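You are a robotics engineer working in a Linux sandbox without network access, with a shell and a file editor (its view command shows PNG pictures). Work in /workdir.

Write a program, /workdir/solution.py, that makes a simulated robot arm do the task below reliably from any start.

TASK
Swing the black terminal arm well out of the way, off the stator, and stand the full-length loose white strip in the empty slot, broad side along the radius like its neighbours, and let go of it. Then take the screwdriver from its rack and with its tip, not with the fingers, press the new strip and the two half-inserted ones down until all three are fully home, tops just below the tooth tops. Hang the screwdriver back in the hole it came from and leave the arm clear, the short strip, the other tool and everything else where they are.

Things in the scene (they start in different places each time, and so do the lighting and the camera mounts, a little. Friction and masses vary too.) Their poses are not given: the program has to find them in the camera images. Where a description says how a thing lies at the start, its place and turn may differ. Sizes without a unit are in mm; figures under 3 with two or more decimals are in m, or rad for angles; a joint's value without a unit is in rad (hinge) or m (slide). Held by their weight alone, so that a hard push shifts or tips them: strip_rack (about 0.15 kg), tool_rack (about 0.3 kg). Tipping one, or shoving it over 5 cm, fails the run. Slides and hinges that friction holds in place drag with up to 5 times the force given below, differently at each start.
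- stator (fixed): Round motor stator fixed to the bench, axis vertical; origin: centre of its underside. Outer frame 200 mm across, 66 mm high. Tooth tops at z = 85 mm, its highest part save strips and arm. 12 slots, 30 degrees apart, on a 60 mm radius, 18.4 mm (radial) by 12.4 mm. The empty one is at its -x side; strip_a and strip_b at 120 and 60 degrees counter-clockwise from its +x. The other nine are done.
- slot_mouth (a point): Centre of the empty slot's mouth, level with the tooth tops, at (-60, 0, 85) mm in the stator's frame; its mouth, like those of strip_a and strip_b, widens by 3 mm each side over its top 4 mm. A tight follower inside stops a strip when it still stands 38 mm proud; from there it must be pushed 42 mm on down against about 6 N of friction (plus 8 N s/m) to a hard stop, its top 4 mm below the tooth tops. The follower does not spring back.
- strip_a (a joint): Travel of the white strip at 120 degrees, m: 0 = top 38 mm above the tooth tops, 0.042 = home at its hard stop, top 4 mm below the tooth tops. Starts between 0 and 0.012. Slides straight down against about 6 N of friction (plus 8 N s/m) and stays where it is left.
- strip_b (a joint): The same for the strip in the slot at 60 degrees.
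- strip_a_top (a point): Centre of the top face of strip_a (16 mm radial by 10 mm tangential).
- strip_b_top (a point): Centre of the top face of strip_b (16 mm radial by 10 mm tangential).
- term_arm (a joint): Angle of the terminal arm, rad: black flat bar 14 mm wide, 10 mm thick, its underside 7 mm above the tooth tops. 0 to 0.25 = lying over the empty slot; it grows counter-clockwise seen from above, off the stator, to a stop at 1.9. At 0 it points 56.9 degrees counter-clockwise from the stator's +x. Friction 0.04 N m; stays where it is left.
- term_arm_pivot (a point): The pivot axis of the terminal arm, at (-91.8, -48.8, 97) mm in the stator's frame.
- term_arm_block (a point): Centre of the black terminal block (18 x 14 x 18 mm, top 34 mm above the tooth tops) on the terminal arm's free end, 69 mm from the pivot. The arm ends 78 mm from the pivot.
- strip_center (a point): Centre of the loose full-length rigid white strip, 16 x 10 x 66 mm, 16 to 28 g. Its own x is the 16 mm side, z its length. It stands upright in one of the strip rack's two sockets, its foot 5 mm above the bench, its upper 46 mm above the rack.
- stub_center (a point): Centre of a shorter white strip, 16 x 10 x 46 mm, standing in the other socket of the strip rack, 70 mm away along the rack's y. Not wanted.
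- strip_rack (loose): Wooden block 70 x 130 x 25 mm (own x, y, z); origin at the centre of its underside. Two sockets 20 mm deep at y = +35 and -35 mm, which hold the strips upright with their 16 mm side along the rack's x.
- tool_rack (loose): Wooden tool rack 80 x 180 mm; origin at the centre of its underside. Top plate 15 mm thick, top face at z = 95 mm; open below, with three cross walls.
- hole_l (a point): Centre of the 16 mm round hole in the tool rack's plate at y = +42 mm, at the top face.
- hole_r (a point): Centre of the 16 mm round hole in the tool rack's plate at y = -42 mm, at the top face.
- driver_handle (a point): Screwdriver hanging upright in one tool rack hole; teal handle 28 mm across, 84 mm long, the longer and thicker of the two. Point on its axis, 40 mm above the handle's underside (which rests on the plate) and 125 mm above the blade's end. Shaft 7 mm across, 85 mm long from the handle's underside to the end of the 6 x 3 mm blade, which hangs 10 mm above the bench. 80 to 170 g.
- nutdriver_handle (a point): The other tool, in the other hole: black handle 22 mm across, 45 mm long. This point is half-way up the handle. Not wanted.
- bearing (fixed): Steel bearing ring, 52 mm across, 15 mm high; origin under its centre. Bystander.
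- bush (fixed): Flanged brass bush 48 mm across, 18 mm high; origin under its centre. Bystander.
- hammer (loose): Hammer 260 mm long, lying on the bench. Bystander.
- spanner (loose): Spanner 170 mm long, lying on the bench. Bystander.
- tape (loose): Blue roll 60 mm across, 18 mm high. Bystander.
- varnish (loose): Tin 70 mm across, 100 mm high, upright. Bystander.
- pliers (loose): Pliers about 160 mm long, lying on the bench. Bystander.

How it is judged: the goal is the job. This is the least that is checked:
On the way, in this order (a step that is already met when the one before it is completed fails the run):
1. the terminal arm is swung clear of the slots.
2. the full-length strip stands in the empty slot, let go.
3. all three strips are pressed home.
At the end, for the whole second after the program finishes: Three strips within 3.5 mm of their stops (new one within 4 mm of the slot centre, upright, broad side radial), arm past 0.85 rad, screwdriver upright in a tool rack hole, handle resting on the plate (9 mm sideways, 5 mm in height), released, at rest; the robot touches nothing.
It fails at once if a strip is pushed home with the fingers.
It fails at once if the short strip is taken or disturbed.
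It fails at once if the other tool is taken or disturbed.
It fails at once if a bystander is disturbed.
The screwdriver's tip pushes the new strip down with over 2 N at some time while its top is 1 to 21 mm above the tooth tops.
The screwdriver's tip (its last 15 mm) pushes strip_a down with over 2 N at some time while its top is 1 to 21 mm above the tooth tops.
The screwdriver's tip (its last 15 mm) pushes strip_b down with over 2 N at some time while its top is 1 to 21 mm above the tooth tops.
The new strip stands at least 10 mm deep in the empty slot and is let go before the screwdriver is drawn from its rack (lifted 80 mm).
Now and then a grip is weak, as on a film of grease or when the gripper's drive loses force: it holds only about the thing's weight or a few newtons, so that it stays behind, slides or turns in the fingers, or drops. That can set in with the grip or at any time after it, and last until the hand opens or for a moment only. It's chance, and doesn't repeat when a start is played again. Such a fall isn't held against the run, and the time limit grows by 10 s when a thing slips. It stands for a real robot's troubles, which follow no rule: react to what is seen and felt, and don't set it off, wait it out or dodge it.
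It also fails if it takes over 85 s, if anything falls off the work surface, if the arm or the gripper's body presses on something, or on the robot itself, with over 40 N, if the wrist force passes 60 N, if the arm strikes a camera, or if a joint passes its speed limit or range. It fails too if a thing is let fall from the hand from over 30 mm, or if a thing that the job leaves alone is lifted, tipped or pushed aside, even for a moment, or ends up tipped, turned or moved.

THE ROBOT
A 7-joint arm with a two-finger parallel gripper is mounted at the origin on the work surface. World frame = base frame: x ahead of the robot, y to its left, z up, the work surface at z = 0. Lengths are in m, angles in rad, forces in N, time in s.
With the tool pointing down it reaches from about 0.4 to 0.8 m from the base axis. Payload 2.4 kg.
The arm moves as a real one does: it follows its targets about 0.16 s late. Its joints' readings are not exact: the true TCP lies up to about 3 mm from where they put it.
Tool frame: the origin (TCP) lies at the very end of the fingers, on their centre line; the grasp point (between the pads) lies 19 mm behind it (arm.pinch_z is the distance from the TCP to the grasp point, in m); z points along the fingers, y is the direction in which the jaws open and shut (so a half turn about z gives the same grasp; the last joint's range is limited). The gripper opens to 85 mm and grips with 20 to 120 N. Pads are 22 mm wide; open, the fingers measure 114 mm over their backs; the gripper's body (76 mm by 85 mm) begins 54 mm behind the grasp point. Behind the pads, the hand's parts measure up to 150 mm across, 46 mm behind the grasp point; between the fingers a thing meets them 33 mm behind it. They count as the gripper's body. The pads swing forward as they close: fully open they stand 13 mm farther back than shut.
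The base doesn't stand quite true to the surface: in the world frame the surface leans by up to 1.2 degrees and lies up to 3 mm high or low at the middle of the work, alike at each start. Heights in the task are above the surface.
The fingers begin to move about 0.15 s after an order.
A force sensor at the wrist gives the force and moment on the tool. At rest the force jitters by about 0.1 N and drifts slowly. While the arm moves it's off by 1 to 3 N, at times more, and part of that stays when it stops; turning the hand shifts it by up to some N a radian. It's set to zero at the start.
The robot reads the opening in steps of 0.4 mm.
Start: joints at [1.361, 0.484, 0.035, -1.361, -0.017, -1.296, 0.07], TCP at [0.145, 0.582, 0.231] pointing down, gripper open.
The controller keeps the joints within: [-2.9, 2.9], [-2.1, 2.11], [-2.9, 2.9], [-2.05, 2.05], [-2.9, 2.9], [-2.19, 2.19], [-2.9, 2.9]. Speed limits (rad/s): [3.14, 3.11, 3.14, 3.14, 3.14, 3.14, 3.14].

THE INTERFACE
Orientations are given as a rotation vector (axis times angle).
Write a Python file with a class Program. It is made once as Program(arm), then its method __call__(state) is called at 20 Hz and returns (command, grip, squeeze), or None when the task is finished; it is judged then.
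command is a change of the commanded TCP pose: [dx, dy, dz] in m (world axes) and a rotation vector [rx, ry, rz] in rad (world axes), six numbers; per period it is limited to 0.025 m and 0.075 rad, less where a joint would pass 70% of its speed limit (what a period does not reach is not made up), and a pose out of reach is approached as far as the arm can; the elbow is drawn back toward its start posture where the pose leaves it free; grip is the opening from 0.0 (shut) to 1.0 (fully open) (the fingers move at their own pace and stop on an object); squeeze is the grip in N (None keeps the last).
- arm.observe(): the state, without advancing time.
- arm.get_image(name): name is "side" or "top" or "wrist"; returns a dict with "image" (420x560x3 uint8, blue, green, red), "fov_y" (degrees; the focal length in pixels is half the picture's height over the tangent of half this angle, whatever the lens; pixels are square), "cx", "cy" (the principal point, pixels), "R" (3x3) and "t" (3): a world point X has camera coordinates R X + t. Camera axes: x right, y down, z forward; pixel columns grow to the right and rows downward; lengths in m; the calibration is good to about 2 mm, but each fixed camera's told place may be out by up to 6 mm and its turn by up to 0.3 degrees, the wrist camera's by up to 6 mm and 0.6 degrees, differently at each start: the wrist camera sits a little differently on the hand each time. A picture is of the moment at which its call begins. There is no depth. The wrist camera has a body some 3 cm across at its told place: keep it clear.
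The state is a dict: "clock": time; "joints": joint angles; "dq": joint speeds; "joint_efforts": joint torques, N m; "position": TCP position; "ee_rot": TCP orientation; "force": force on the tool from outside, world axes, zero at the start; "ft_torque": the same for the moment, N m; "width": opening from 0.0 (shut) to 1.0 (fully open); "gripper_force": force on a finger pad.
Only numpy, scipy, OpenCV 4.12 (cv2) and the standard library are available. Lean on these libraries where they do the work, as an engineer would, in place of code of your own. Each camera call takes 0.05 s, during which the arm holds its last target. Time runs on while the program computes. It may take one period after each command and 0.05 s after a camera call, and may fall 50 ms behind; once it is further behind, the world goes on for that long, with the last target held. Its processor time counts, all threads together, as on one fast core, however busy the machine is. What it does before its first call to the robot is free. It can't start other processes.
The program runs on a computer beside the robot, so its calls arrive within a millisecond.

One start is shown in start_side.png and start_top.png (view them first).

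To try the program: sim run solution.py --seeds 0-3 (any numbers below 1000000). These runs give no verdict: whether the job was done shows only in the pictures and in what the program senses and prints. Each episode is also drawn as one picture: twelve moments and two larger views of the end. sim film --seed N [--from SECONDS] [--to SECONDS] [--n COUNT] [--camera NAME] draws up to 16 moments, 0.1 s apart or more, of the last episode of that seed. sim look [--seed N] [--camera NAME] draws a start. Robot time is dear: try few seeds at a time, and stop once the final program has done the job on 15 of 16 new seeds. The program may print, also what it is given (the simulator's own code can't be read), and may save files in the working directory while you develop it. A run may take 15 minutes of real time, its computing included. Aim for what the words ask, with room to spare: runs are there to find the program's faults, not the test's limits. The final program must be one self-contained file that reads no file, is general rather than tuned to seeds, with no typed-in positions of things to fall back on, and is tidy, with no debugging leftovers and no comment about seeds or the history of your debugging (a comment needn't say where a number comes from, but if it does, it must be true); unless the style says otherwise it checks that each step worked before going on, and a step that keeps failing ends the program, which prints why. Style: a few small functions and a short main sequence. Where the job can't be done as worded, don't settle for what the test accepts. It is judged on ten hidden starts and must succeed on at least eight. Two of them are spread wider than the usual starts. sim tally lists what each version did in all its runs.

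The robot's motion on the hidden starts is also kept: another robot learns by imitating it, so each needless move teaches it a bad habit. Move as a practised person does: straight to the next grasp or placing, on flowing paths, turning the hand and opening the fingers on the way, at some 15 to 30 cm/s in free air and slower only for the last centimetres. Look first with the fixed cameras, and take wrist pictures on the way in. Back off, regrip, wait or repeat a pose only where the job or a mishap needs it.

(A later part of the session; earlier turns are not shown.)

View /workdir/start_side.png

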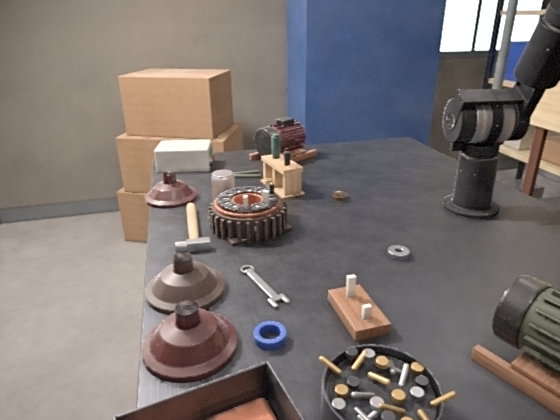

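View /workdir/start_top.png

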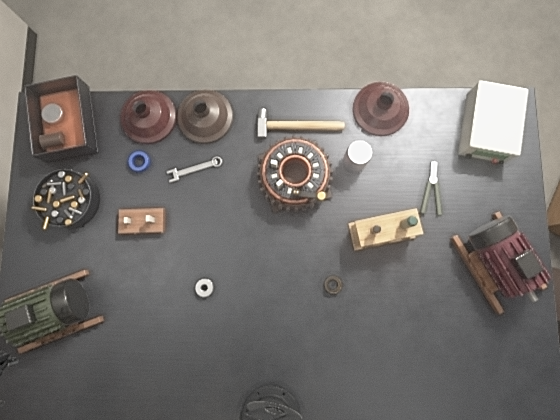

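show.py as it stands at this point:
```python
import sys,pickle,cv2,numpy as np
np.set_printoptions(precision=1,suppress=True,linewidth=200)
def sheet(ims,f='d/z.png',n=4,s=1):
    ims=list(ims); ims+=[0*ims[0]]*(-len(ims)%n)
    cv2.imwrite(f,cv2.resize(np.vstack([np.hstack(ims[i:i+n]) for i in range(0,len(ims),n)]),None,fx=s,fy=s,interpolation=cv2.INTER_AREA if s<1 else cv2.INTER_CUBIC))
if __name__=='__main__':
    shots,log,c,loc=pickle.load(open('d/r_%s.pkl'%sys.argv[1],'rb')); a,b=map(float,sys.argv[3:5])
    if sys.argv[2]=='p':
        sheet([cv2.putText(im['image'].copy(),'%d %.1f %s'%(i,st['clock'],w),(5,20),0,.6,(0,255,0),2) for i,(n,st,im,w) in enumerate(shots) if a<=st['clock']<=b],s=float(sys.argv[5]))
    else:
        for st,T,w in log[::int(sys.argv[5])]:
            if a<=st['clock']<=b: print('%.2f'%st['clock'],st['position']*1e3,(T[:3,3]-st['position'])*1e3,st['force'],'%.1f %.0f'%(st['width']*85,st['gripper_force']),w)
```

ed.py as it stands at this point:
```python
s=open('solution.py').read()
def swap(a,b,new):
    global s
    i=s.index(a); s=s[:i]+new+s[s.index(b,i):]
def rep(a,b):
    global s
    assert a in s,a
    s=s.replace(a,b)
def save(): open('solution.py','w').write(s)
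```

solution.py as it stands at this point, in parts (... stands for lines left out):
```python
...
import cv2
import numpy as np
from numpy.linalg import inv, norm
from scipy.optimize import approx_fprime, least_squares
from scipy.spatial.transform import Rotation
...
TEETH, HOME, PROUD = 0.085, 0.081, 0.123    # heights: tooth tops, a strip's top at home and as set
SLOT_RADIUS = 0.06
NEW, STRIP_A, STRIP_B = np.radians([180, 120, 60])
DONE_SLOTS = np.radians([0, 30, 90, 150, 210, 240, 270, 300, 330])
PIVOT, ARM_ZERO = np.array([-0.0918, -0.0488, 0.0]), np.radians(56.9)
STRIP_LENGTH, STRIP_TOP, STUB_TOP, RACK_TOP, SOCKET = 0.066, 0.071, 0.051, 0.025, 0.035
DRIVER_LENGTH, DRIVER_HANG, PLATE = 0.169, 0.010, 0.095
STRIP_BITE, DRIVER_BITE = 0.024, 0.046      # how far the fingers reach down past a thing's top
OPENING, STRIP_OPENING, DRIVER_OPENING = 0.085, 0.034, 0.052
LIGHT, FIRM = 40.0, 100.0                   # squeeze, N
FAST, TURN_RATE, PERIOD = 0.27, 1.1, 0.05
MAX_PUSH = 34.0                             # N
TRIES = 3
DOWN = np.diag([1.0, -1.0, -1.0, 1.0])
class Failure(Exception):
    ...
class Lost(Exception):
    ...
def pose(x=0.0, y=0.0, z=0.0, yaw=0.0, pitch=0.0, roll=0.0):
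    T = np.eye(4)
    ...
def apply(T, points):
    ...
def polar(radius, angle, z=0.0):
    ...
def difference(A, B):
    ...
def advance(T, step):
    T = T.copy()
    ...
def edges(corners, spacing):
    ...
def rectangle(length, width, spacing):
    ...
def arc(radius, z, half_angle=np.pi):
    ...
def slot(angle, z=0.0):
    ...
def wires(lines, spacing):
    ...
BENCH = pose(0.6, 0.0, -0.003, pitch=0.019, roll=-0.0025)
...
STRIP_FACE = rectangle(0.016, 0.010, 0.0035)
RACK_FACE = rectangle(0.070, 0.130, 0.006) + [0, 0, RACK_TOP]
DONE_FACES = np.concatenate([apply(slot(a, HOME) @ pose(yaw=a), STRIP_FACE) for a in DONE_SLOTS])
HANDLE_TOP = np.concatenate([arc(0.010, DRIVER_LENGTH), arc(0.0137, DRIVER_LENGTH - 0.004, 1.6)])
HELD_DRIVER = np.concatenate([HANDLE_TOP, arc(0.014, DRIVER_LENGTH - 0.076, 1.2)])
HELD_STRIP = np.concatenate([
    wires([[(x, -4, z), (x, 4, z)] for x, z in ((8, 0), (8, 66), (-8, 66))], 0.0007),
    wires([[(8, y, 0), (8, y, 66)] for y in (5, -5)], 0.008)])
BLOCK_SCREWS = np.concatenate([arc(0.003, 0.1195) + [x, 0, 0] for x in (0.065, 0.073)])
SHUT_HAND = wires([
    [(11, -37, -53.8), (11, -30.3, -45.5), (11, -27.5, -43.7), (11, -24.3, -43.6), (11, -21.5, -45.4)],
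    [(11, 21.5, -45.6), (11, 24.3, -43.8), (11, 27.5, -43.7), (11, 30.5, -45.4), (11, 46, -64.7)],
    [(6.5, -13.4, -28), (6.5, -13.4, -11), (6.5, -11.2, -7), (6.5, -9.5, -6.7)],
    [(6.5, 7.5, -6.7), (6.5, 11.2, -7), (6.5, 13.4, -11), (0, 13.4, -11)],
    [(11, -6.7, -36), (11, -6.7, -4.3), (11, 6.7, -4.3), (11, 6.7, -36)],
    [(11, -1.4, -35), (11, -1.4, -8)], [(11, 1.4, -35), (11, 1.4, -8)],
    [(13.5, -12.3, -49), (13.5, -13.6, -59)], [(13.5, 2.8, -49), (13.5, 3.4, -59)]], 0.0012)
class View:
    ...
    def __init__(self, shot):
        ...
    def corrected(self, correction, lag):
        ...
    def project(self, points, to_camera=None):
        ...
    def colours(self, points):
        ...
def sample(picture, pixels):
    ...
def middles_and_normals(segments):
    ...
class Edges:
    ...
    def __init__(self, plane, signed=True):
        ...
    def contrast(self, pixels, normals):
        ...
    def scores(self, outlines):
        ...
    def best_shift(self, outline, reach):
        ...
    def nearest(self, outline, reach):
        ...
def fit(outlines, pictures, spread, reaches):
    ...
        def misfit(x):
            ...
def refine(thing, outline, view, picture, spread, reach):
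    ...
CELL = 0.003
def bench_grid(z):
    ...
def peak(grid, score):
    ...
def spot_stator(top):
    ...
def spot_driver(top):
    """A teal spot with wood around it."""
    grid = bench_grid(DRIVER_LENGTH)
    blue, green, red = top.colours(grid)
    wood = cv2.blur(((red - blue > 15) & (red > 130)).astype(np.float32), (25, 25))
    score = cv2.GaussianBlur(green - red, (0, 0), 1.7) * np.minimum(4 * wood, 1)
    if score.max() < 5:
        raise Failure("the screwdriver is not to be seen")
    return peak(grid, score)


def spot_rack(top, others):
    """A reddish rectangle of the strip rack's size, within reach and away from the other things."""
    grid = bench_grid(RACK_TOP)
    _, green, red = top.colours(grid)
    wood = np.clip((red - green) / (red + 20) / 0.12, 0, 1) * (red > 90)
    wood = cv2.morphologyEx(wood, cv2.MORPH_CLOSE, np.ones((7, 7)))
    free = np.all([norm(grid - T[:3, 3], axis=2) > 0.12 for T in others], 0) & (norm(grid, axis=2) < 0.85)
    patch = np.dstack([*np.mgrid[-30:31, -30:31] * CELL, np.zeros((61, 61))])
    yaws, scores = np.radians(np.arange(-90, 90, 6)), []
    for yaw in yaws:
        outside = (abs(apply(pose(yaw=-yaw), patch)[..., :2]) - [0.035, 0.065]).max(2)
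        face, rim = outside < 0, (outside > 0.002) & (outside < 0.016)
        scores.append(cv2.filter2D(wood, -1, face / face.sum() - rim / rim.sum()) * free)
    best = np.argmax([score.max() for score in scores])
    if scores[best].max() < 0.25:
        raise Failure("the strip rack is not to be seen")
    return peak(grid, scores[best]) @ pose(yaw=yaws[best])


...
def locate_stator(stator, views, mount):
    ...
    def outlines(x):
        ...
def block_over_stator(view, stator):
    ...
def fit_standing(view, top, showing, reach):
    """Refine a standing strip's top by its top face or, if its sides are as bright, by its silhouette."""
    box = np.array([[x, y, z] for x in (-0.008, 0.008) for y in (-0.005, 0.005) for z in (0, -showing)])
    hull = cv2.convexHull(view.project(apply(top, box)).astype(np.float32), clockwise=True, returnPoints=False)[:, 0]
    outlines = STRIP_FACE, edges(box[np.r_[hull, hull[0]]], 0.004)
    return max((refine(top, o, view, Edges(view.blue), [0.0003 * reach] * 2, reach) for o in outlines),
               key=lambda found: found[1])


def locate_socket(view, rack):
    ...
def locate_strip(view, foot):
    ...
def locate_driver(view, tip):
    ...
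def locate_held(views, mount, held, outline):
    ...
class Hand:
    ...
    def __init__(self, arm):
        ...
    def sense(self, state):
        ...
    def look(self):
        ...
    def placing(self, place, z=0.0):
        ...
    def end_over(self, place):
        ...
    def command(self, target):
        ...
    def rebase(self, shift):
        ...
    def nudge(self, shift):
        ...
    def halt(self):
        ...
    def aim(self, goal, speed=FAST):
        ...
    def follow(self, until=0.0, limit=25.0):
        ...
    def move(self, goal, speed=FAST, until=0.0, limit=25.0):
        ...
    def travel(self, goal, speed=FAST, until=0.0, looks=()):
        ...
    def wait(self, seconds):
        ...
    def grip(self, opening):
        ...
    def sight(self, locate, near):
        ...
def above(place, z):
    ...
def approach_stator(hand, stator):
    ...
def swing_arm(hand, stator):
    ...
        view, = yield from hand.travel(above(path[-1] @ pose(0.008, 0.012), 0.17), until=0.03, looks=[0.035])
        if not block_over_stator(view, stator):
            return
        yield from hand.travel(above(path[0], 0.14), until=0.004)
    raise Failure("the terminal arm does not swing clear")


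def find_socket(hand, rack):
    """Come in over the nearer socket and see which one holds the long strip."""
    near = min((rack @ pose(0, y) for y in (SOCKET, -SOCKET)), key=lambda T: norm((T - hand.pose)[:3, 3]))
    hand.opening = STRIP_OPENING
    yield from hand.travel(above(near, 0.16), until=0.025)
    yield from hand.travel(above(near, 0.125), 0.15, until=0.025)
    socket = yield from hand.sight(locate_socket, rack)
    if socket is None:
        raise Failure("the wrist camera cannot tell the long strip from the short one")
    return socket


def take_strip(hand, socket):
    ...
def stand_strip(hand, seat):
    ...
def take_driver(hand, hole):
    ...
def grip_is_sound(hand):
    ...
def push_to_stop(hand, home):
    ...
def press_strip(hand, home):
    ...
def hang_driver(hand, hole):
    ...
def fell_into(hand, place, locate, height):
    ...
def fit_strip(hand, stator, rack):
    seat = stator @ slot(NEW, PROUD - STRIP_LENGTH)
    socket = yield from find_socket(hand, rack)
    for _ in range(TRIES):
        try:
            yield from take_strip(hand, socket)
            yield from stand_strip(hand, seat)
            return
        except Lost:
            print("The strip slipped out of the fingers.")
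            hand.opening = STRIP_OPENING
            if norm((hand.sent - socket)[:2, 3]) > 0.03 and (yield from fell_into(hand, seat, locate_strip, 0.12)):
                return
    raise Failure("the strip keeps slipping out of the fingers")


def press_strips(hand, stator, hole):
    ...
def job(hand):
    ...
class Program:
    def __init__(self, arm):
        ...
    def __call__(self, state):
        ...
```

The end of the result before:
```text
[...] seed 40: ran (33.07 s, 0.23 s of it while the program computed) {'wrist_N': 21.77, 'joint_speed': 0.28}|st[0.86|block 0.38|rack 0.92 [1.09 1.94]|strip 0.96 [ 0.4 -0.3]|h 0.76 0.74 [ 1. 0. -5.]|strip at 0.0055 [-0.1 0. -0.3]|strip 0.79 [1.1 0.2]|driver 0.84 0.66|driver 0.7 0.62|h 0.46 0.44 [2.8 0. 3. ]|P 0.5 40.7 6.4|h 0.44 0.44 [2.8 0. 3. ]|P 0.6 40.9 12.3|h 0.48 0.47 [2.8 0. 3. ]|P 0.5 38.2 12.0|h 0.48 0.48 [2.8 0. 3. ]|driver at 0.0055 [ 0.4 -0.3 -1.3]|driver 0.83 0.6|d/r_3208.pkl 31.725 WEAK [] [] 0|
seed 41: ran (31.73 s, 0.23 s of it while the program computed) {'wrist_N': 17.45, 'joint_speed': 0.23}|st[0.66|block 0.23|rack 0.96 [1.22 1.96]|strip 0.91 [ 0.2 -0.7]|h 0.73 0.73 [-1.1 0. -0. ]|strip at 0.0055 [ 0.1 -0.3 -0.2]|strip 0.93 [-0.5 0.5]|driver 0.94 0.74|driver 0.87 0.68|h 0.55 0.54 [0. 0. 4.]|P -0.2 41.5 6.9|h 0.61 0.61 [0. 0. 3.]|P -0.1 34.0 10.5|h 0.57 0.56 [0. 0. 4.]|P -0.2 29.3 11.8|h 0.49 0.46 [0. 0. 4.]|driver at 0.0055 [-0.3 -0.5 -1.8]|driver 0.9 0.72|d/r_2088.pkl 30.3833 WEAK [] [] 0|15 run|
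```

```bash
cd /workdir; cat > t11.py <<'E'
from solution import *
from show import sheet
import pickle,glob
ims=[]
for f in ('6772','6006'):
    shots,log,c,loc=pickle.load(open(f'd/r_{f}.pkl','rb')); im=shots[0][2]['image'].copy()
    cv2.circle(im,tuple(View(shots[0][2]).project(loc['rack'][:3,3]).astype(int)),6,(0,255,0),2); ims.append(im)
for f,n,i in (('8020','take_strip',0),('6887','stand_strip',-1),('3763','take_strip',0)):
    shots,log,c,loc=pickle.load(open(f'd/r_{f}.pkl','rb')); ims.append([x for x in shots if x[3]==n][i][2]['image'])
sheet(ims,n=3)
E
python3 t11.py
```

View /workdir/d/z.png

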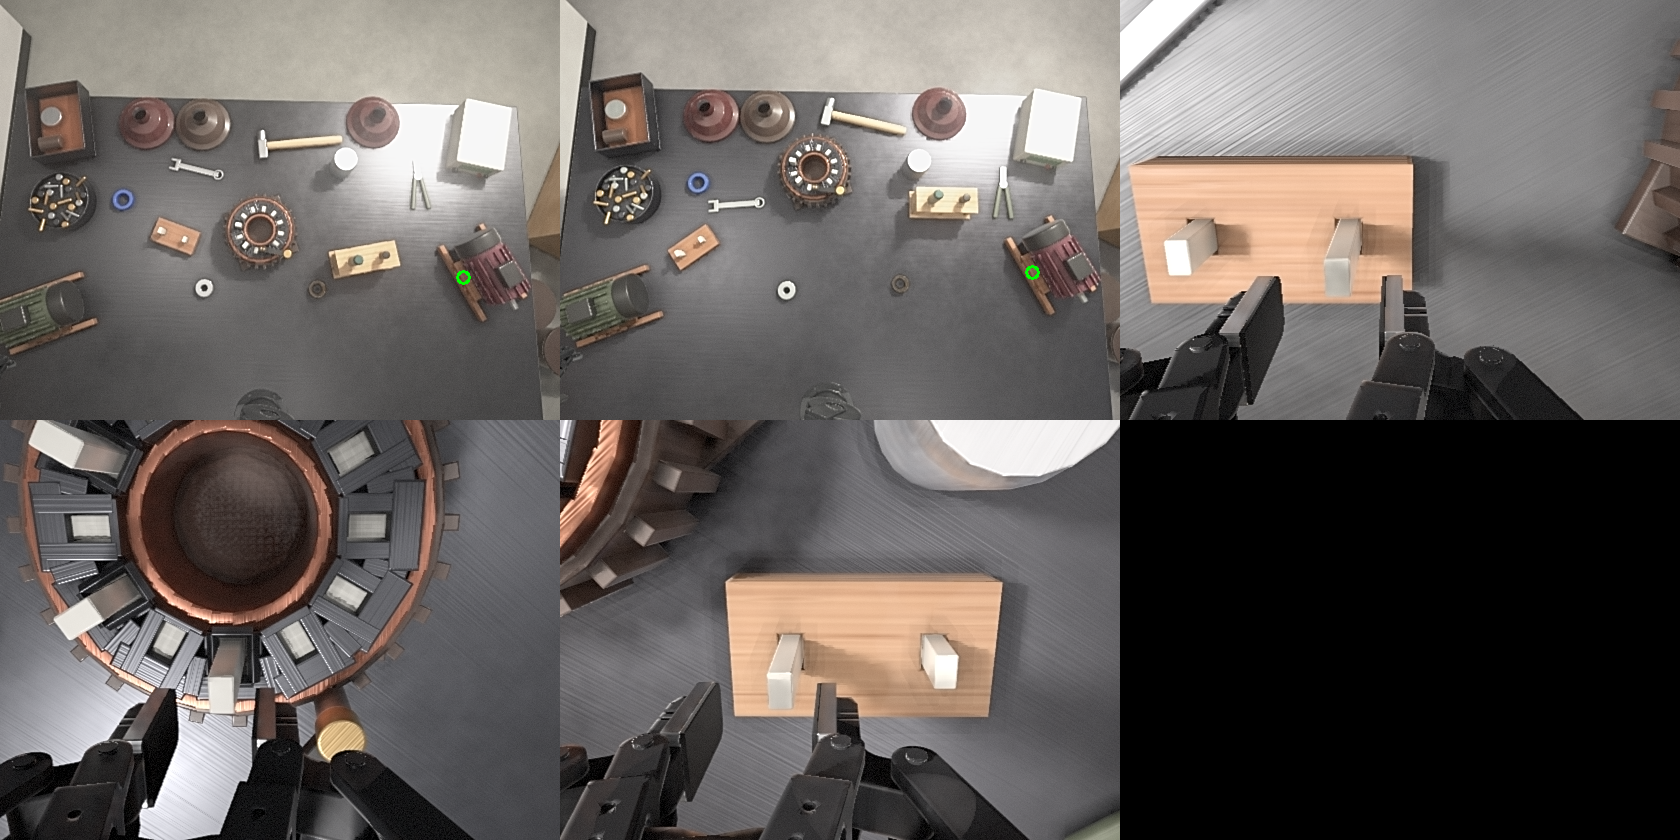

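```bash
cd /workdir; python3 - <<'E'
from ed import *
swap("def spot_rack","    free = ",'''def spot_rack(top, others):
    """An orange rectangle of the strip rack's size with two white spots, in reach and apart from the others."""
    grid = bench_grid(RACK_TOP)
    blue, green, red = top.colours(grid)
    wood = np.clip(np.minimum(red - green, 2 * (green - blue)) / (red + 20) / 0.1, 0, 1)
    wood = cv2.morphologyEx(wood, cv2.MORPH_CLOSE, np.ones((11, 11)))
    blue, _, red = top.colours(bench_grid((STRIP_TOP + STUB_TOP) / 2))
    white = cv2.morphologyEx(2 * blue - red, cv2.MORPH_TOPHAT, np.ones((11, 11)))
    white = cv2.dilate(np.minimum(cv2.blur(white, (3, 3)) / 70, 1), np.ones((5, 5)))
''')
rep('''        scores.append(cv2.filter2D(wood, -1, face / face.sum() - rim / rim.sum()) * free)
''','''        socket = np.round(polar(SOCKET / CELL, yaw + np.pi / 2)[:2]).astype(int)
        spots = np.minimum(np.roll(white, socket, (0, 1)), np.roll(white, -socket, (0, 1)))
        scores.append(cv2.filter2D(wood, -1, face / face.sum() - rim / rim.sum()) * spots * free)
''')
rep('''    return max((refine(top, o, view, Edges(view.blue), [0.0003 * reach] * 2, reach) for o in outlines),
               key''','''    white = Edges(2 * view.blue - view.red)
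    return max((refine(top, o, view, white, [0.0003 * reach] * 2, reach) for o in outlines), key''')
save()
E
cat > t12.py <<'E'
from solution import *
import solution,pickle,glob,sys,time
np.set_printoptions(precision=2,suppress=True,linewidth=200)
pk=solution.peak; M=[]
def peak(grid,score):
    L=sys._getframe(1).f_locals
    s=np.max(L['scores'],0) if 'scores' in L else score.copy()
    i,j=np.unravel_index(s.argmax(),s.shape); b=s.max(); s[max(i-15,0):i+15,max(j-15,0):j+15]=0; M.extend([b,s.max()]); return pk(grid,score)
solution.peak=peak
T={}
for f in glob.glob('d/r_*.pkl')+glob.glob('d/old/r_*.pkl'): t=pickle.load(open(f,'rb'))[0][0][2]; T[t['t'][0]]=(f[-8:-4],t)
for f in glob.glob('d/s*.pkl'): t=pickle.load(open(f,'rb'))['top']; T[t['t'][0]]=(f[-8:-4],t)
for f,t in T.values():
    M.clear(); v=View(t); t0=time.time();s=spot_stator(v); d=spot_driver(v); r=spot_rack(v,[s,d])
    print(f,np.array(M),np.r_[s[:2,3],np.arctan2(s[1,0],s[0,0])],d[:2,3],np.r_[r[:2,3],np.arctan2(r[1,0],r[0,0])])
print(time.time()-t0)
E
OMP_NUM_THREADS=1 python3 t12.py
cat > t13.py <<'E'
from solution import *
import pickle,glob
np.set_printoptions(precision=2,suppress=True,linewidth=200)
P=lambda a:advance(np.eye(4),np.r_[a['position'],a['ee_rot']])
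for f in sorted(glob.glob('d/r_*.pkl')):
    shots,log,cal,loc=pickle.load(open(f,'rb'))
    if not isinstance(cal,tuple): cal=(cal,0)
    sts=sorted([l[0] for l in log]+[x[1] for x in shots],key=lambda s:s['clock'])
    def mk(x):
        v=View(x[2]); b=[s for s in sts if s['clock']<x[1]['clock']-.02][-1]; mount=v.to_camera@P(x[1])
        v.drift=(v.to_camera-mount@inv(P(b)))/(x[1]['clock']-b['clock']); v.to_camera=v.corrected(*cal); return v
    W=lambda n:[mk(x) for x in shots if x[3]==n]
    if not W('stand_strip'): continue
    print('==',f[4:8]); k=locate_socket(W('find_socket')[0],spot_rack(View(shots[0][2]),[loc['stator'],loc['driver']])); locate_strip(W('take_strip')[0],k); seat=loc['stator']@slot(NEW,.057)
    locate_strip(W('stand_strip')[-1],seat); print('neg'); locate_strip(W('swing_arm')[0],seat)
E
python3 t13.py | tr '\n' ' ' | sed 's/==/\n/g; s/strip//g'
```

```text
art3 [ 0.78  0.15 12.47  4.46  0.6   0.51] [ 0.6  -0.05 -0.09] [0.61 0.27] [ 0.47 -0.27 -0.21]
8600 [ 0.78  0.17 18.92  1.99  0.52  0.48] [ 0.54 -0.06 -0.28] [0.46 0.17] [ 0.55 -0.41  0.31]
8020 [ 0.8   0.15 20.78  4.52  0.72  0.43] [ 0.5  -0.07  0.68] [ 0.56 -0.45] [ 0.6   0.2  -0.52]
2880 [ 0.78  0.21 20.59  4.75  0.54  0.48] [0.51 0.07 0.65] [ 0.53 -0.18] [0.48 0.35 0.42]
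8777 [ 0.65  0.17 18.85  3.39  0.64  0.46] [ 0.64 -0.05 -0.61] [ 0.53 -0.36] [ 0.44  0.36 -0.1 ]
4987 [ 0.79  0.16 11.78  1.4   0.65  0.49] [ 0.58 -0.07  0.23] [ 0.61 -0.27] [ 0.5   0.22 -0.21]
3763 [ 0.75  0.16 18.35  8.14  0.51  0.5 ] [ 0.63 -0.05 -0.37] [0.45 0.17] [ 0.61 -0.27  0.63]
0288 [ 0.71  0.17 18.68  4.43  0.61  0.34] [ 0.63  0.05 -0.03] [0.57 0.39] [ 0.46 -0.28  0.1 ]
6366 [ 0.78  0.17 18.13  2.23  0.42  0.36] [ 0.69 -0.04  0.58] [ 0.5  -0.22] [0.49 0.27 0.1 ]
6006 [ 0.76  0.18 12.78  1.61  0.55  0.4 ] [0.68 0.05 0.33] [ 0.6  -0.28] [0.45 0.41 0.52]
1891 [ 0.76  0.18 17.76  5.29  0.63  0.45] [ 0.59  0.04 -0.58] [ 0.43 -0.28] [ 0.53  0.23 -0.52]
6217 [ 0.81  0.16 15.8   3.7   0.64  0.48] [ 0.61 -0.01 -0.4 ] [0.56 0.38] [ 0.49 -0.22  0.21]
2016 [ 0.75  0.16 25.22  5.22  0.57  0.42] [ 0.51 -0.01  0.28] [0.58 0.3 ] [ 0.58 -0.28 -0.1 ]
9925 [ 0.76  0.15 11.26  3.69  0.52  0.51] [0.63 0.07 0.63] [0.47 0.3 ] [ 0.55 -0.21  0.21]
6772 [0.8  0.18 9.91 0.73 0.47 0.36] [0.52 0.01 0.38] [ 0.44 -0.25] [ 0.51  0.27 -0.31]
4393 [ 0.78  0.14 15.25  5.85  0.45  0.43] [ 0.52 -0.04  0.14] [0.42 0.26] [ 0.51 -0.38 -0.42]
8709 [ 0.77  0.14 10.73  2.94  0.58  0.5 ] [ 0.65 -0.03 -0.59] [0.62 0.29] [ 0.6  -0.26 -0.31]
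8758 [ 0.77  0.17 15.8   3.02  0.5   0.46] [0.64 0.05 0.51] [0.55 0.31] [ 0.61 -0.31 -0.31]
8841 [ 0.79  0.14 19.87  2.71  0.61  0.53] [ 0.49 -0.07  0.45] [ 0.57 -0.38] [ 0.63  0.26 -0.63]
9890 [ 0.81  0.19 11.27  1.83  0.67  0.48] [ 0.64  0.07 -0.21] [ 0.53 -0.26] [ 0.42  0.32 -0.1 ]
4573 [ 0.8   0.17 20.05  4.07  0.58  0.46] [ 0.58 -0.12 -0.49] [0.44 0.24] [ 0.58 -0.36  0.1 ]
2088 [ 0.76  0.2  13.97  3.73  0.52  0.47] [ 0.57  0.01 -0.23] [ 0.43 -0.28] [ 0.6   0.59 -1.47]
5810 [ 0.8   0.15 17.07  2.28  0.66  0.46] [ 0.53  0.   -0.12] [0.53 0.38] [ 0.59 -0.23 -0.21]
0435 [ 0.71  0.14 16.87  3.4   0.52  0.42] [0.63 0.04 0.7 ] [ 0.46 -0.4 ] [ 0.43  0.24 -0.31]
8567 [ 0.77  0.15 16.1   1.08  0.6   0.5 ] [0.68 0.01 0.21] [0.55 0.27] [ 0.53 -0.25  0.21]
6887 [ 0.75  0.15 20.76  4.73  0.5   0.34] [0.55 0.02 0.68] [0.45 0.43] [ 0.58 -0.4  -0.1 ]
3658 [ 0.76  0.15 27.89  7.09  0.59  0.42] [0.5  0.03 0.56] [0.57 0.41] [ 0.57 -0.3  -0.1 ]
6943 [ 0.72  0.22 23.63  7.32  0.46  0.41] [ 0.63 -0.06  0.26] [ 0.44 -0.22] [ 0.44  0.34 -0.1 ]
art7 [ 0.77  0.18 19.03  5.43  0.6   0.45] [ 0.59 -0.05 -0.35] [0.63 0.3 ] [ 0.44 -0.31 -0.52]
7878 [ 0.77  0.16 21.65  5.28  0.75  0.45] [ 0.65 -0.14 -0.56] [0.57 0.19] [ 0.49 -0.36  0.1 ]
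6358 [ 0.77  0.14 18.08  5.84  0.61  0.49] [ 0.61  0.03 -0.54] [0.4  0.39] [ 0.5  -0.34  0.1 ]
5493 [ 0.77  0.16 13.76  2.01  0.62  0.44] [ 0.58 -0.04  0.07] [ 0.42 -0.29] [ 0.5   0.22 -0.21]
3208 [ 0.8   0.18 11.87  5.95  0.53  0.48] [ 0.47 -0.11  0.19] [0.51 0.33] [ 0.6  -0.3  -0.52]
1162 [ 0.76  0.15 17.23  3.63  0.48  0.46] [ 0.61  0.02 -0.7 ] [0.58 0.26] [ 0.49 -0.23 -0.21]
art4 [ 0.71  0.21 27.22  7.98  0.59  0.48] [ 0.58  0.06 -0.09] [ 0.42 -0.26] [ 0.5   0.37 -0.1 ]
7595 [ 0.75  0.15 11.53  3.79  0.52  0.5 ] [ 0.62 -0.05  0.1 ] [ 0.46 -0.29] [ 0.63  0.26 -0.21]
art2 [ 0.77  0.16 16.92  4.04  0.69  0.52] [ 0.61  0.12 -0.1 ] [ 0.55 -0.29] [ 0.41  0.29 -0.1 ]
art5 [ 0.74  0.15 19.93  6.71  0.58  0.41] [ 0.68 -0.06 -0.09] [0.61 0.33] [ 0.54 -0.28 -0.1 ]
7178 [ 0.77  0.15 16.23  3.2   0.6   0.46] [ 0.62 -0.02 -0.45] [ 0.48 -0.26] [0.4  0.38 0.1 ]
art6 [ 0.77  0.21 13.96  6.29  0.51  0.47] [ 0.53 -0.03 -0.7 ] [ 0.56 -0.3 ] [0.61 0.58 1.36]
art1 [ 0.72  0.15 20.51 11.63  0.71  0.53] [ 0.66 -0.05 -0.23] [0.6  0.28] [ 0.43 -0.27  0.42]
art0 [ 0.77  0.16 16.36  6.72  0.66  0.48] [0.6  0.13 0.51] [ 0.44 -0.29] [ 0.46  0.4  -0.1 ]
0.1792135238647461

 0288 rack 0.92 [1.59 2.  ]  1.0 [0.4 0.2]  0.94 [-0.5  0.4] neg  0.4 [ 2.8 -4.3] 
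 0435 rack 0.8 [1.52 0.97]  0.99 [-1.2 -0.1]  0.99 [0.5 0. ] neg  0.29 [-1.3  1.4] 
 1409 rack 0.94 [1.95 1.41]  0.99 [-0.1 -0.3]  0.96 [-0.1  1.2] neg  0.23 [ 1.7 -1.6] 
 1891 rack 0.9 [ 2.   -0.02]  1.0 [ 0.3 -0.3]  0.74 [-0.1  0.5] neg  0.28 [-2.5  2.4] 
 2016 rack 0.88 [1.06 2.  ]  1.0 [-0.2 -0.8]  1.0 [1.  0.2] neg  0.23 [ 1.7 -1.3] 
 2088 rack 0.0 [0. 0.] 
Traceback (most recent call last):
  File "/workdir/t13.py", line 14, in <module>
    print('==',f[4:8]); k=locate_socket(W('find_socket')[0],spot_rack(View(shots[0][2]),[loc['stator'],loc['driver']])); locate_strip(W('take_strip')[0],k); seat=loc['stator']@slot(NEW,.057)
                                                                                                                         ~~~~~~~~~~~~^^^^^^^^^^^^^^^^^^^^^^
  File "/workdir/solution.py", line 330, in locate_strip
    top, score = fit_standing(view, foot @ pose(z=STRIP_LENGTH), 0.042, 10)
                                    ~~~~~^~~~~~~~~~~~~~~~~~~~~~
ValueError: matmul: Input operand 0 does not have enough dimensions (has 0, gufunc core with signature (n?,k),(k,m?)->(n?,m?) requires 1)
```

```bash
cd /workdir; python3 - <<'E'
from ed import *
swap("def spot_rack","    best = np.argmax",'''def spot_rack(top, others):
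    """An orange rectangle of the strip rack's size with two white spots, in reach and apart from the others."""
    grid = bench_grid(RACK_TOP)
    blue, green, red = top.colours(grid)
    orange = np.maximum(np.minimum(red - green, 2 * (green - blue)), 0)
    blue, _, red = top.colours(bench_grid((STRIP_TOP + STUB_TOP) / 2))
    white = cv2.morphologyEx(2 * blue - red, cv2.MORPH_TOPHAT, np.ones((11, 11)))
    white = cv2.dilate(np.minimum(cv2.blur(white, (3, 3)) / 50, 1), np.ones((5, 5)))
    free = np.all([norm(grid - T[:3, 3], axis=2) > 0.14 for T in others], 0) & (norm(grid, axis=2) < REACH)
    weight = free * np.minimum(cv2.blur(orange, (21, 21)) / 15, 1)
    patch = np.dstack([*np.mgrid[-27:28, -27:28] * CELL, np.zeros((55, 55))])
    yaws, scores = np.radians(np.arange(-90, 90, 6)), []
    for yaw in yaws:
        local = abs(apply(pose(yaw=-yaw), patch))
        face = (local <= [0.035, 0.065, 0]).all(2) - 0.6 * (norm(local - [0, SOCKET, 0], axis=2) < 0.012)
        shape = cv2.matchTemplate(orange, cv2.blur(face.astype(np.float32), (3, 3)), cv2.TM_CCOEFF_NORMED)
        socket = np.round(polar(SOCKET / CELL, yaw + np.pi / 2)[:2]).astype(int)
        spots = np.minimum(np.roll(white, socket, (0, 1)), np.roll(white, -socket, (0, 1)))
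        scores.append(np.pad(shape, 27) * spots * weight)
''')
rep("scores[best].max() < 0.25","scores[best].max() < 0.5")
rep('''    score = cv2.GaussianBlur(green - red, (0, 0), 1.7) * np.minimum(4 * wood, 1)
    if score.max() < 5:''','''    teal = cv2.GaussianBlur(green - red - np.maximum(blue - green, 0), (0, 0), 1.7)
    score = (teal - np.median(teal)) * np.minimum(3 * wood, 1) * (norm(grid[..., :2], axis=2) < REACH)
    if score.max() < 3:''')
rep("TRIES = 3","REACH = 0.83\nTRIES = 3")
save()
E
OMP_NUM_THREADS=1 python3 t12.py | cut -c1-5,18-43,62-;python3 t13.py | tr '\n' ' ' | sed 's/==/\n/g; s/strip//g; s/\(neg *[-0-9.]*\) [^]]*]/\1/g'
```

```text
art3  12.21  3.44  0.96  0.45] ] [0.61 0.27] [ 0.47 -0.26 -0.21]
8600  18.59  0.74  0.95  0.53] ] [0.46 0.17] [ 0.56 -0.41  0.31]
8020  21.08  4.82  0.94  0.5 ] ] [ 0.56 -0.45] [ 0.6   0.2  -0.52]
2880  21.26  5.41  0.94  0.51]  0.53 -0.18] [0.48 0.35 0.42]
8777  22.16  2.17  0.94  0.49] ] [ 0.53 -0.36] [ 0.44  0.36 -0.1 ]
4987  14.19  0.98  0.97  0.43] ] [ 0.61 -0.27] [ 0.5   0.22 -0.21]
3763  20.    6.63  0.95  0.49] ] [0.45 0.17] [ 0.61 -0.26  0.52]
0288  17.32  3.63  0.96  0.41] ] [0.57 0.39] [ 0.46 -0.28 -0.  ]
6366  20.33  3.26  0.93  0.4 ] ] [ 0.5  -0.22] [0.49 0.26 0.1 ]
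6006  15.57  1.97  0.93  0.32]  0.6  -0.28] [0.46 0.4  0.63]
1891  18.44  5.97  0.95  0.54] ] [ 0.43 -0.28] [ 0.53  0.23 -0.42]
6217  15.67  0.41  0.97  0.49] ] [0.56 0.38] [ 0.49 -0.22  0.21]
2016  28.39  2.32  0.93  0.47] ] [0.58 0.3 ] [ 0.58 -0.28 -0.1 ]
9925  13.87  6.3   0.96  0.52] 0.47 0.3 ] [ 0.54 -0.2   0.31]
6772  13.05  1.86  0.95  0.48]  0.44 -0.25] [ 0.51  0.26 -0.31]
4393  17.13  6.85  0.94  0.5 ] ] [0.42 0.26] [ 0.5  -0.39 -0.52]
8709  12.79  3.16  0.95  0.33] ] [0.62 0.29] [ 0.6  -0.26 -0.31]
8758  16.39  1.38  0.94  0.49] 0.55 0.31] [ 0.6  -0.32 -0.31]
8841  19.15  1.33  0.94  0.45] ] [ 0.57 -0.38] [ 0.63  0.26 -0.63]
9890  11.1   0.89  0.95  0.31] ] [ 0.53 -0.26] [ 0.42  0.32 -0.1 ]
4573  22.44  4.35  0.93  0.53] ] [0.44 0.24] [ 0.58 -0.37  0.1 ]
2088  16.13  2.01  0.94  0.42] ] [ 0.43 -0.28] [0.48 0.36 0.42]
5810  16.98  1.52  0.96  0.54] ] [0.53 0.38] [ 0.59 -0.24 -0.21]
0435  19.2   1.49  0.96  0.34]  0.46 -0.4 ] [ 0.43  0.24 -0.31]
8567  16.55  0.9   0.97  0.44] 0.55 0.27] [ 0.53 -0.26  0.21]
6887  22.23  4.5   0.9   0.49] 0.45 0.43] [ 0.57 -0.4  -0.1 ]
3658  26.85  6.76  0.91  0.42] 0.57 0.41] [ 0.57 -0.3  -0.  ]
6943  26.01  3.6   0.91  0.47] ] [ 0.44 -0.22] [ 0.44  0.33 -0.1 ]
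art7  20.47  5.31  0.96  0.46] ] [0.63 0.3 ] [ 0.44 -0.31 -0.52]
7878  21.59  1.96  0.94  0.52] ] [0.57 0.19] [ 0.49 -0.37  0.1 ]
6358  18.22  2.42  0.96  0.55] ] [0.4  0.39] [ 0.5  -0.34  0.1 ]
5493  13.49  0.74  0.96  0.39] ] [ 0.42 -0.29] [ 0.5   0.22 -0.21]
3208  11.77  3.91  0.95  0.51] ] [0.51 0.33] [ 0.61 -0.3  -0.52]
1162  19.22  5.62  0.96  0.59] ] [0.58 0.26] [ 0.49 -0.23 -0.21]
art4  25.72  3.05  0.93  0.5 ] ] [ 0.42 -0.26] [ 0.5   0.37 -0.  ]
7595  11.02  2.8   0.95  0.5 ] ] [ 0.46 -0.29] [ 0.62  0.25 -0.31]
art2  17.81  4.94  0.95  0.51] ] [ 0.55 -0.29] [ 0.41  0.29 -0.  ]
art5  19.66  5.64  0.95  0.44] ] [0.61 0.33] [ 0.54 -0.28 -0.1 ]
7178  15.33  0.47  0.94  0.34] ] [ 0.48 -0.26] [0.4  0.38 0.21]
art6  18.37  9.48  0.95  0.5 ] ] [ 0.56 -0.3 ] [ 0.54  0.23 -0.21]
art1  18.31  2.08  0.96  0.45] ] [0.6  0.28] [ 0.43 -0.27  0.42]
art0  16.49  5.01  0.93  0.57]  0.44 -0.29] [ 0.46  0.4  -0.1 ]
0.09349

 0288 rack 0.92 [1.59 2.  ]  1.0 [0.4 0.1]  0.94 [-0.5  0.4] neg  0.4 
 0435 rack 0.75 [1.44 0.68]  0.99 [-2.4 -0.2]  0.99 [0.5 0. ] neg  0.29 
 1409 rack 0.94 [1.95 1.41]  0.99 [-0.1 -0.3]  0.96 [-0.1  1.2] neg  0.23 
 1891 rack 0.9 [ 2.   -0.02]  1.0 [ 0.3 -0.3]  0.74 [-0.1  0.5] neg  0.28 
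 2016 rack 0.88 [1.06 2.  ]  1.0 [-0.3 -0.9]  1.0 [1.  0.2] neg  0.23 
 2088 rack 0.96 [1.33 1.99]  0.97 [ 0.2 -0.6]  0.95 [-0.4  0.5] neg  0.26 
 2880 rack 0.86 [0.86 1.83]  0.98 [-0.6 -2.8]  0.79 [-1.3  1.3] neg  0.4 
 3208 rack 0.92 [1.27 1.98]  0.99 [ 0.4 -0.3]  0.84 [1.1 0.1] neg  0.49 
 3658 rack 0.9 [1.33 1.99]  0.93 [-0.7 -1. ]  0.96 [0.1 1. ] neg  0.28 
 3763 rack 0.92 [1.99 1.38]  0.96 [-0.1 -0.9]  0.87 [0.1 0.4] neg  0.35 
 4393 rack 0.91 [1.91 1.13]  0.95 [ 0.3 -0.7]  0.82 [-1.2  1.1] neg  0.28 
 4573 rack 0.9 [2.  1.1]  0.97 [ 0.8 -1.1]  0.92 [-0.4  0.4] neg  0.27 
 4987 rack 0.86 [1.98 1.34]  0.97 [ 0.9 -0.5]  1.0 [-0.5  0.8] neg  0.25 
 5036 rack 0.93 [1.99 1.44]  0.99 [ 0.1 -0.1]  0.87 [0.2 0.6] neg  0.35 
 5493 rack 0.84 [1.29 1.89]  0.96 [ 0.9 -2.9]  0.91 [-1.5  1. ] neg  0.22 
 5810 rack 0.91 [0.85 1.97]  0.95 [-0.8 -2. ]  0.92 [-1.6 -0.5] neg  0.31 
 6217 rack 0.92 [1.4 2. ]  0.99 [-0.  -0.7]  1.0 [-0.   0.4] neg  0.27 
 6358 rack 0.81 [1.95 1.27]  0.98 [ 0.4 -0.9]  0.85 [-1.1  0.9] neg  0.1 
 6366 rack 0.93 [1.93 1.43]  0.98 [ 0.8 -0.7]  0.95 [-1.4  0.8] neg  0.37 
 6887 rack 0.9 [2.   1.16]  1.0 [ 0.5 -1.1]  0.58 [-0.6  0.9] neg  0.3 
 6943 rack 0.91 [1.2  1.87]  0.98 [ 1.3 -2.4]  0.98 [-1.   1.4] neg  0.19 
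 7878 rack 0.95 [2.   1.37]  0.99 [-0.1 -1. ]  0.87 [0.5 0.2] neg  0.24 
 8020 rack 0.92 [0.87 1.99]  0.85 [0.6 0.7]  0.97 [-0.7  0.4] neg  0.31 
 8567 rack 0.81 [1.98 1.48]  0.98 [ 0.3 -1. ]  0.97 [-0.2  1. ] neg  0.25 
 8600 rack 0.87 [2.   0.53]  1.0 [ 0.1 -1. ]  0.96 [0.2 0.3] neg  0.24 
 8709 rack 0.93 [1.95 1.38]  1.0 [ 0.2 -0.3]  0.77 [-0.3  1.3] neg  0.35 
 8758 rack 0.89 [1.99 1.49]  0.95 [ 0.9 -0.6]  0.99 [0.1 0.8] neg  0.28 
 8777 rack 0.91 [1.3  1.99]  0.98 [ 0.6 -0.2]  0.98 [0.7 0.5] neg  0.16 
 8841 rack 0.91 [1.99 1.35]  0.96 [ 1.2 -0.7]  0.99 [0.2 0.3] neg  0.18 
 9890 rack 0.89 [2.   1.32]  0.96 [ 0.9 -0.8]  1.0 [0.4 0.5] neg  0.44 
 9925 rack 0.96 [1.99 1.56]  1.0 [-0.4 -0.1]  0.98 [0.3 0.9] neg  0.25
```

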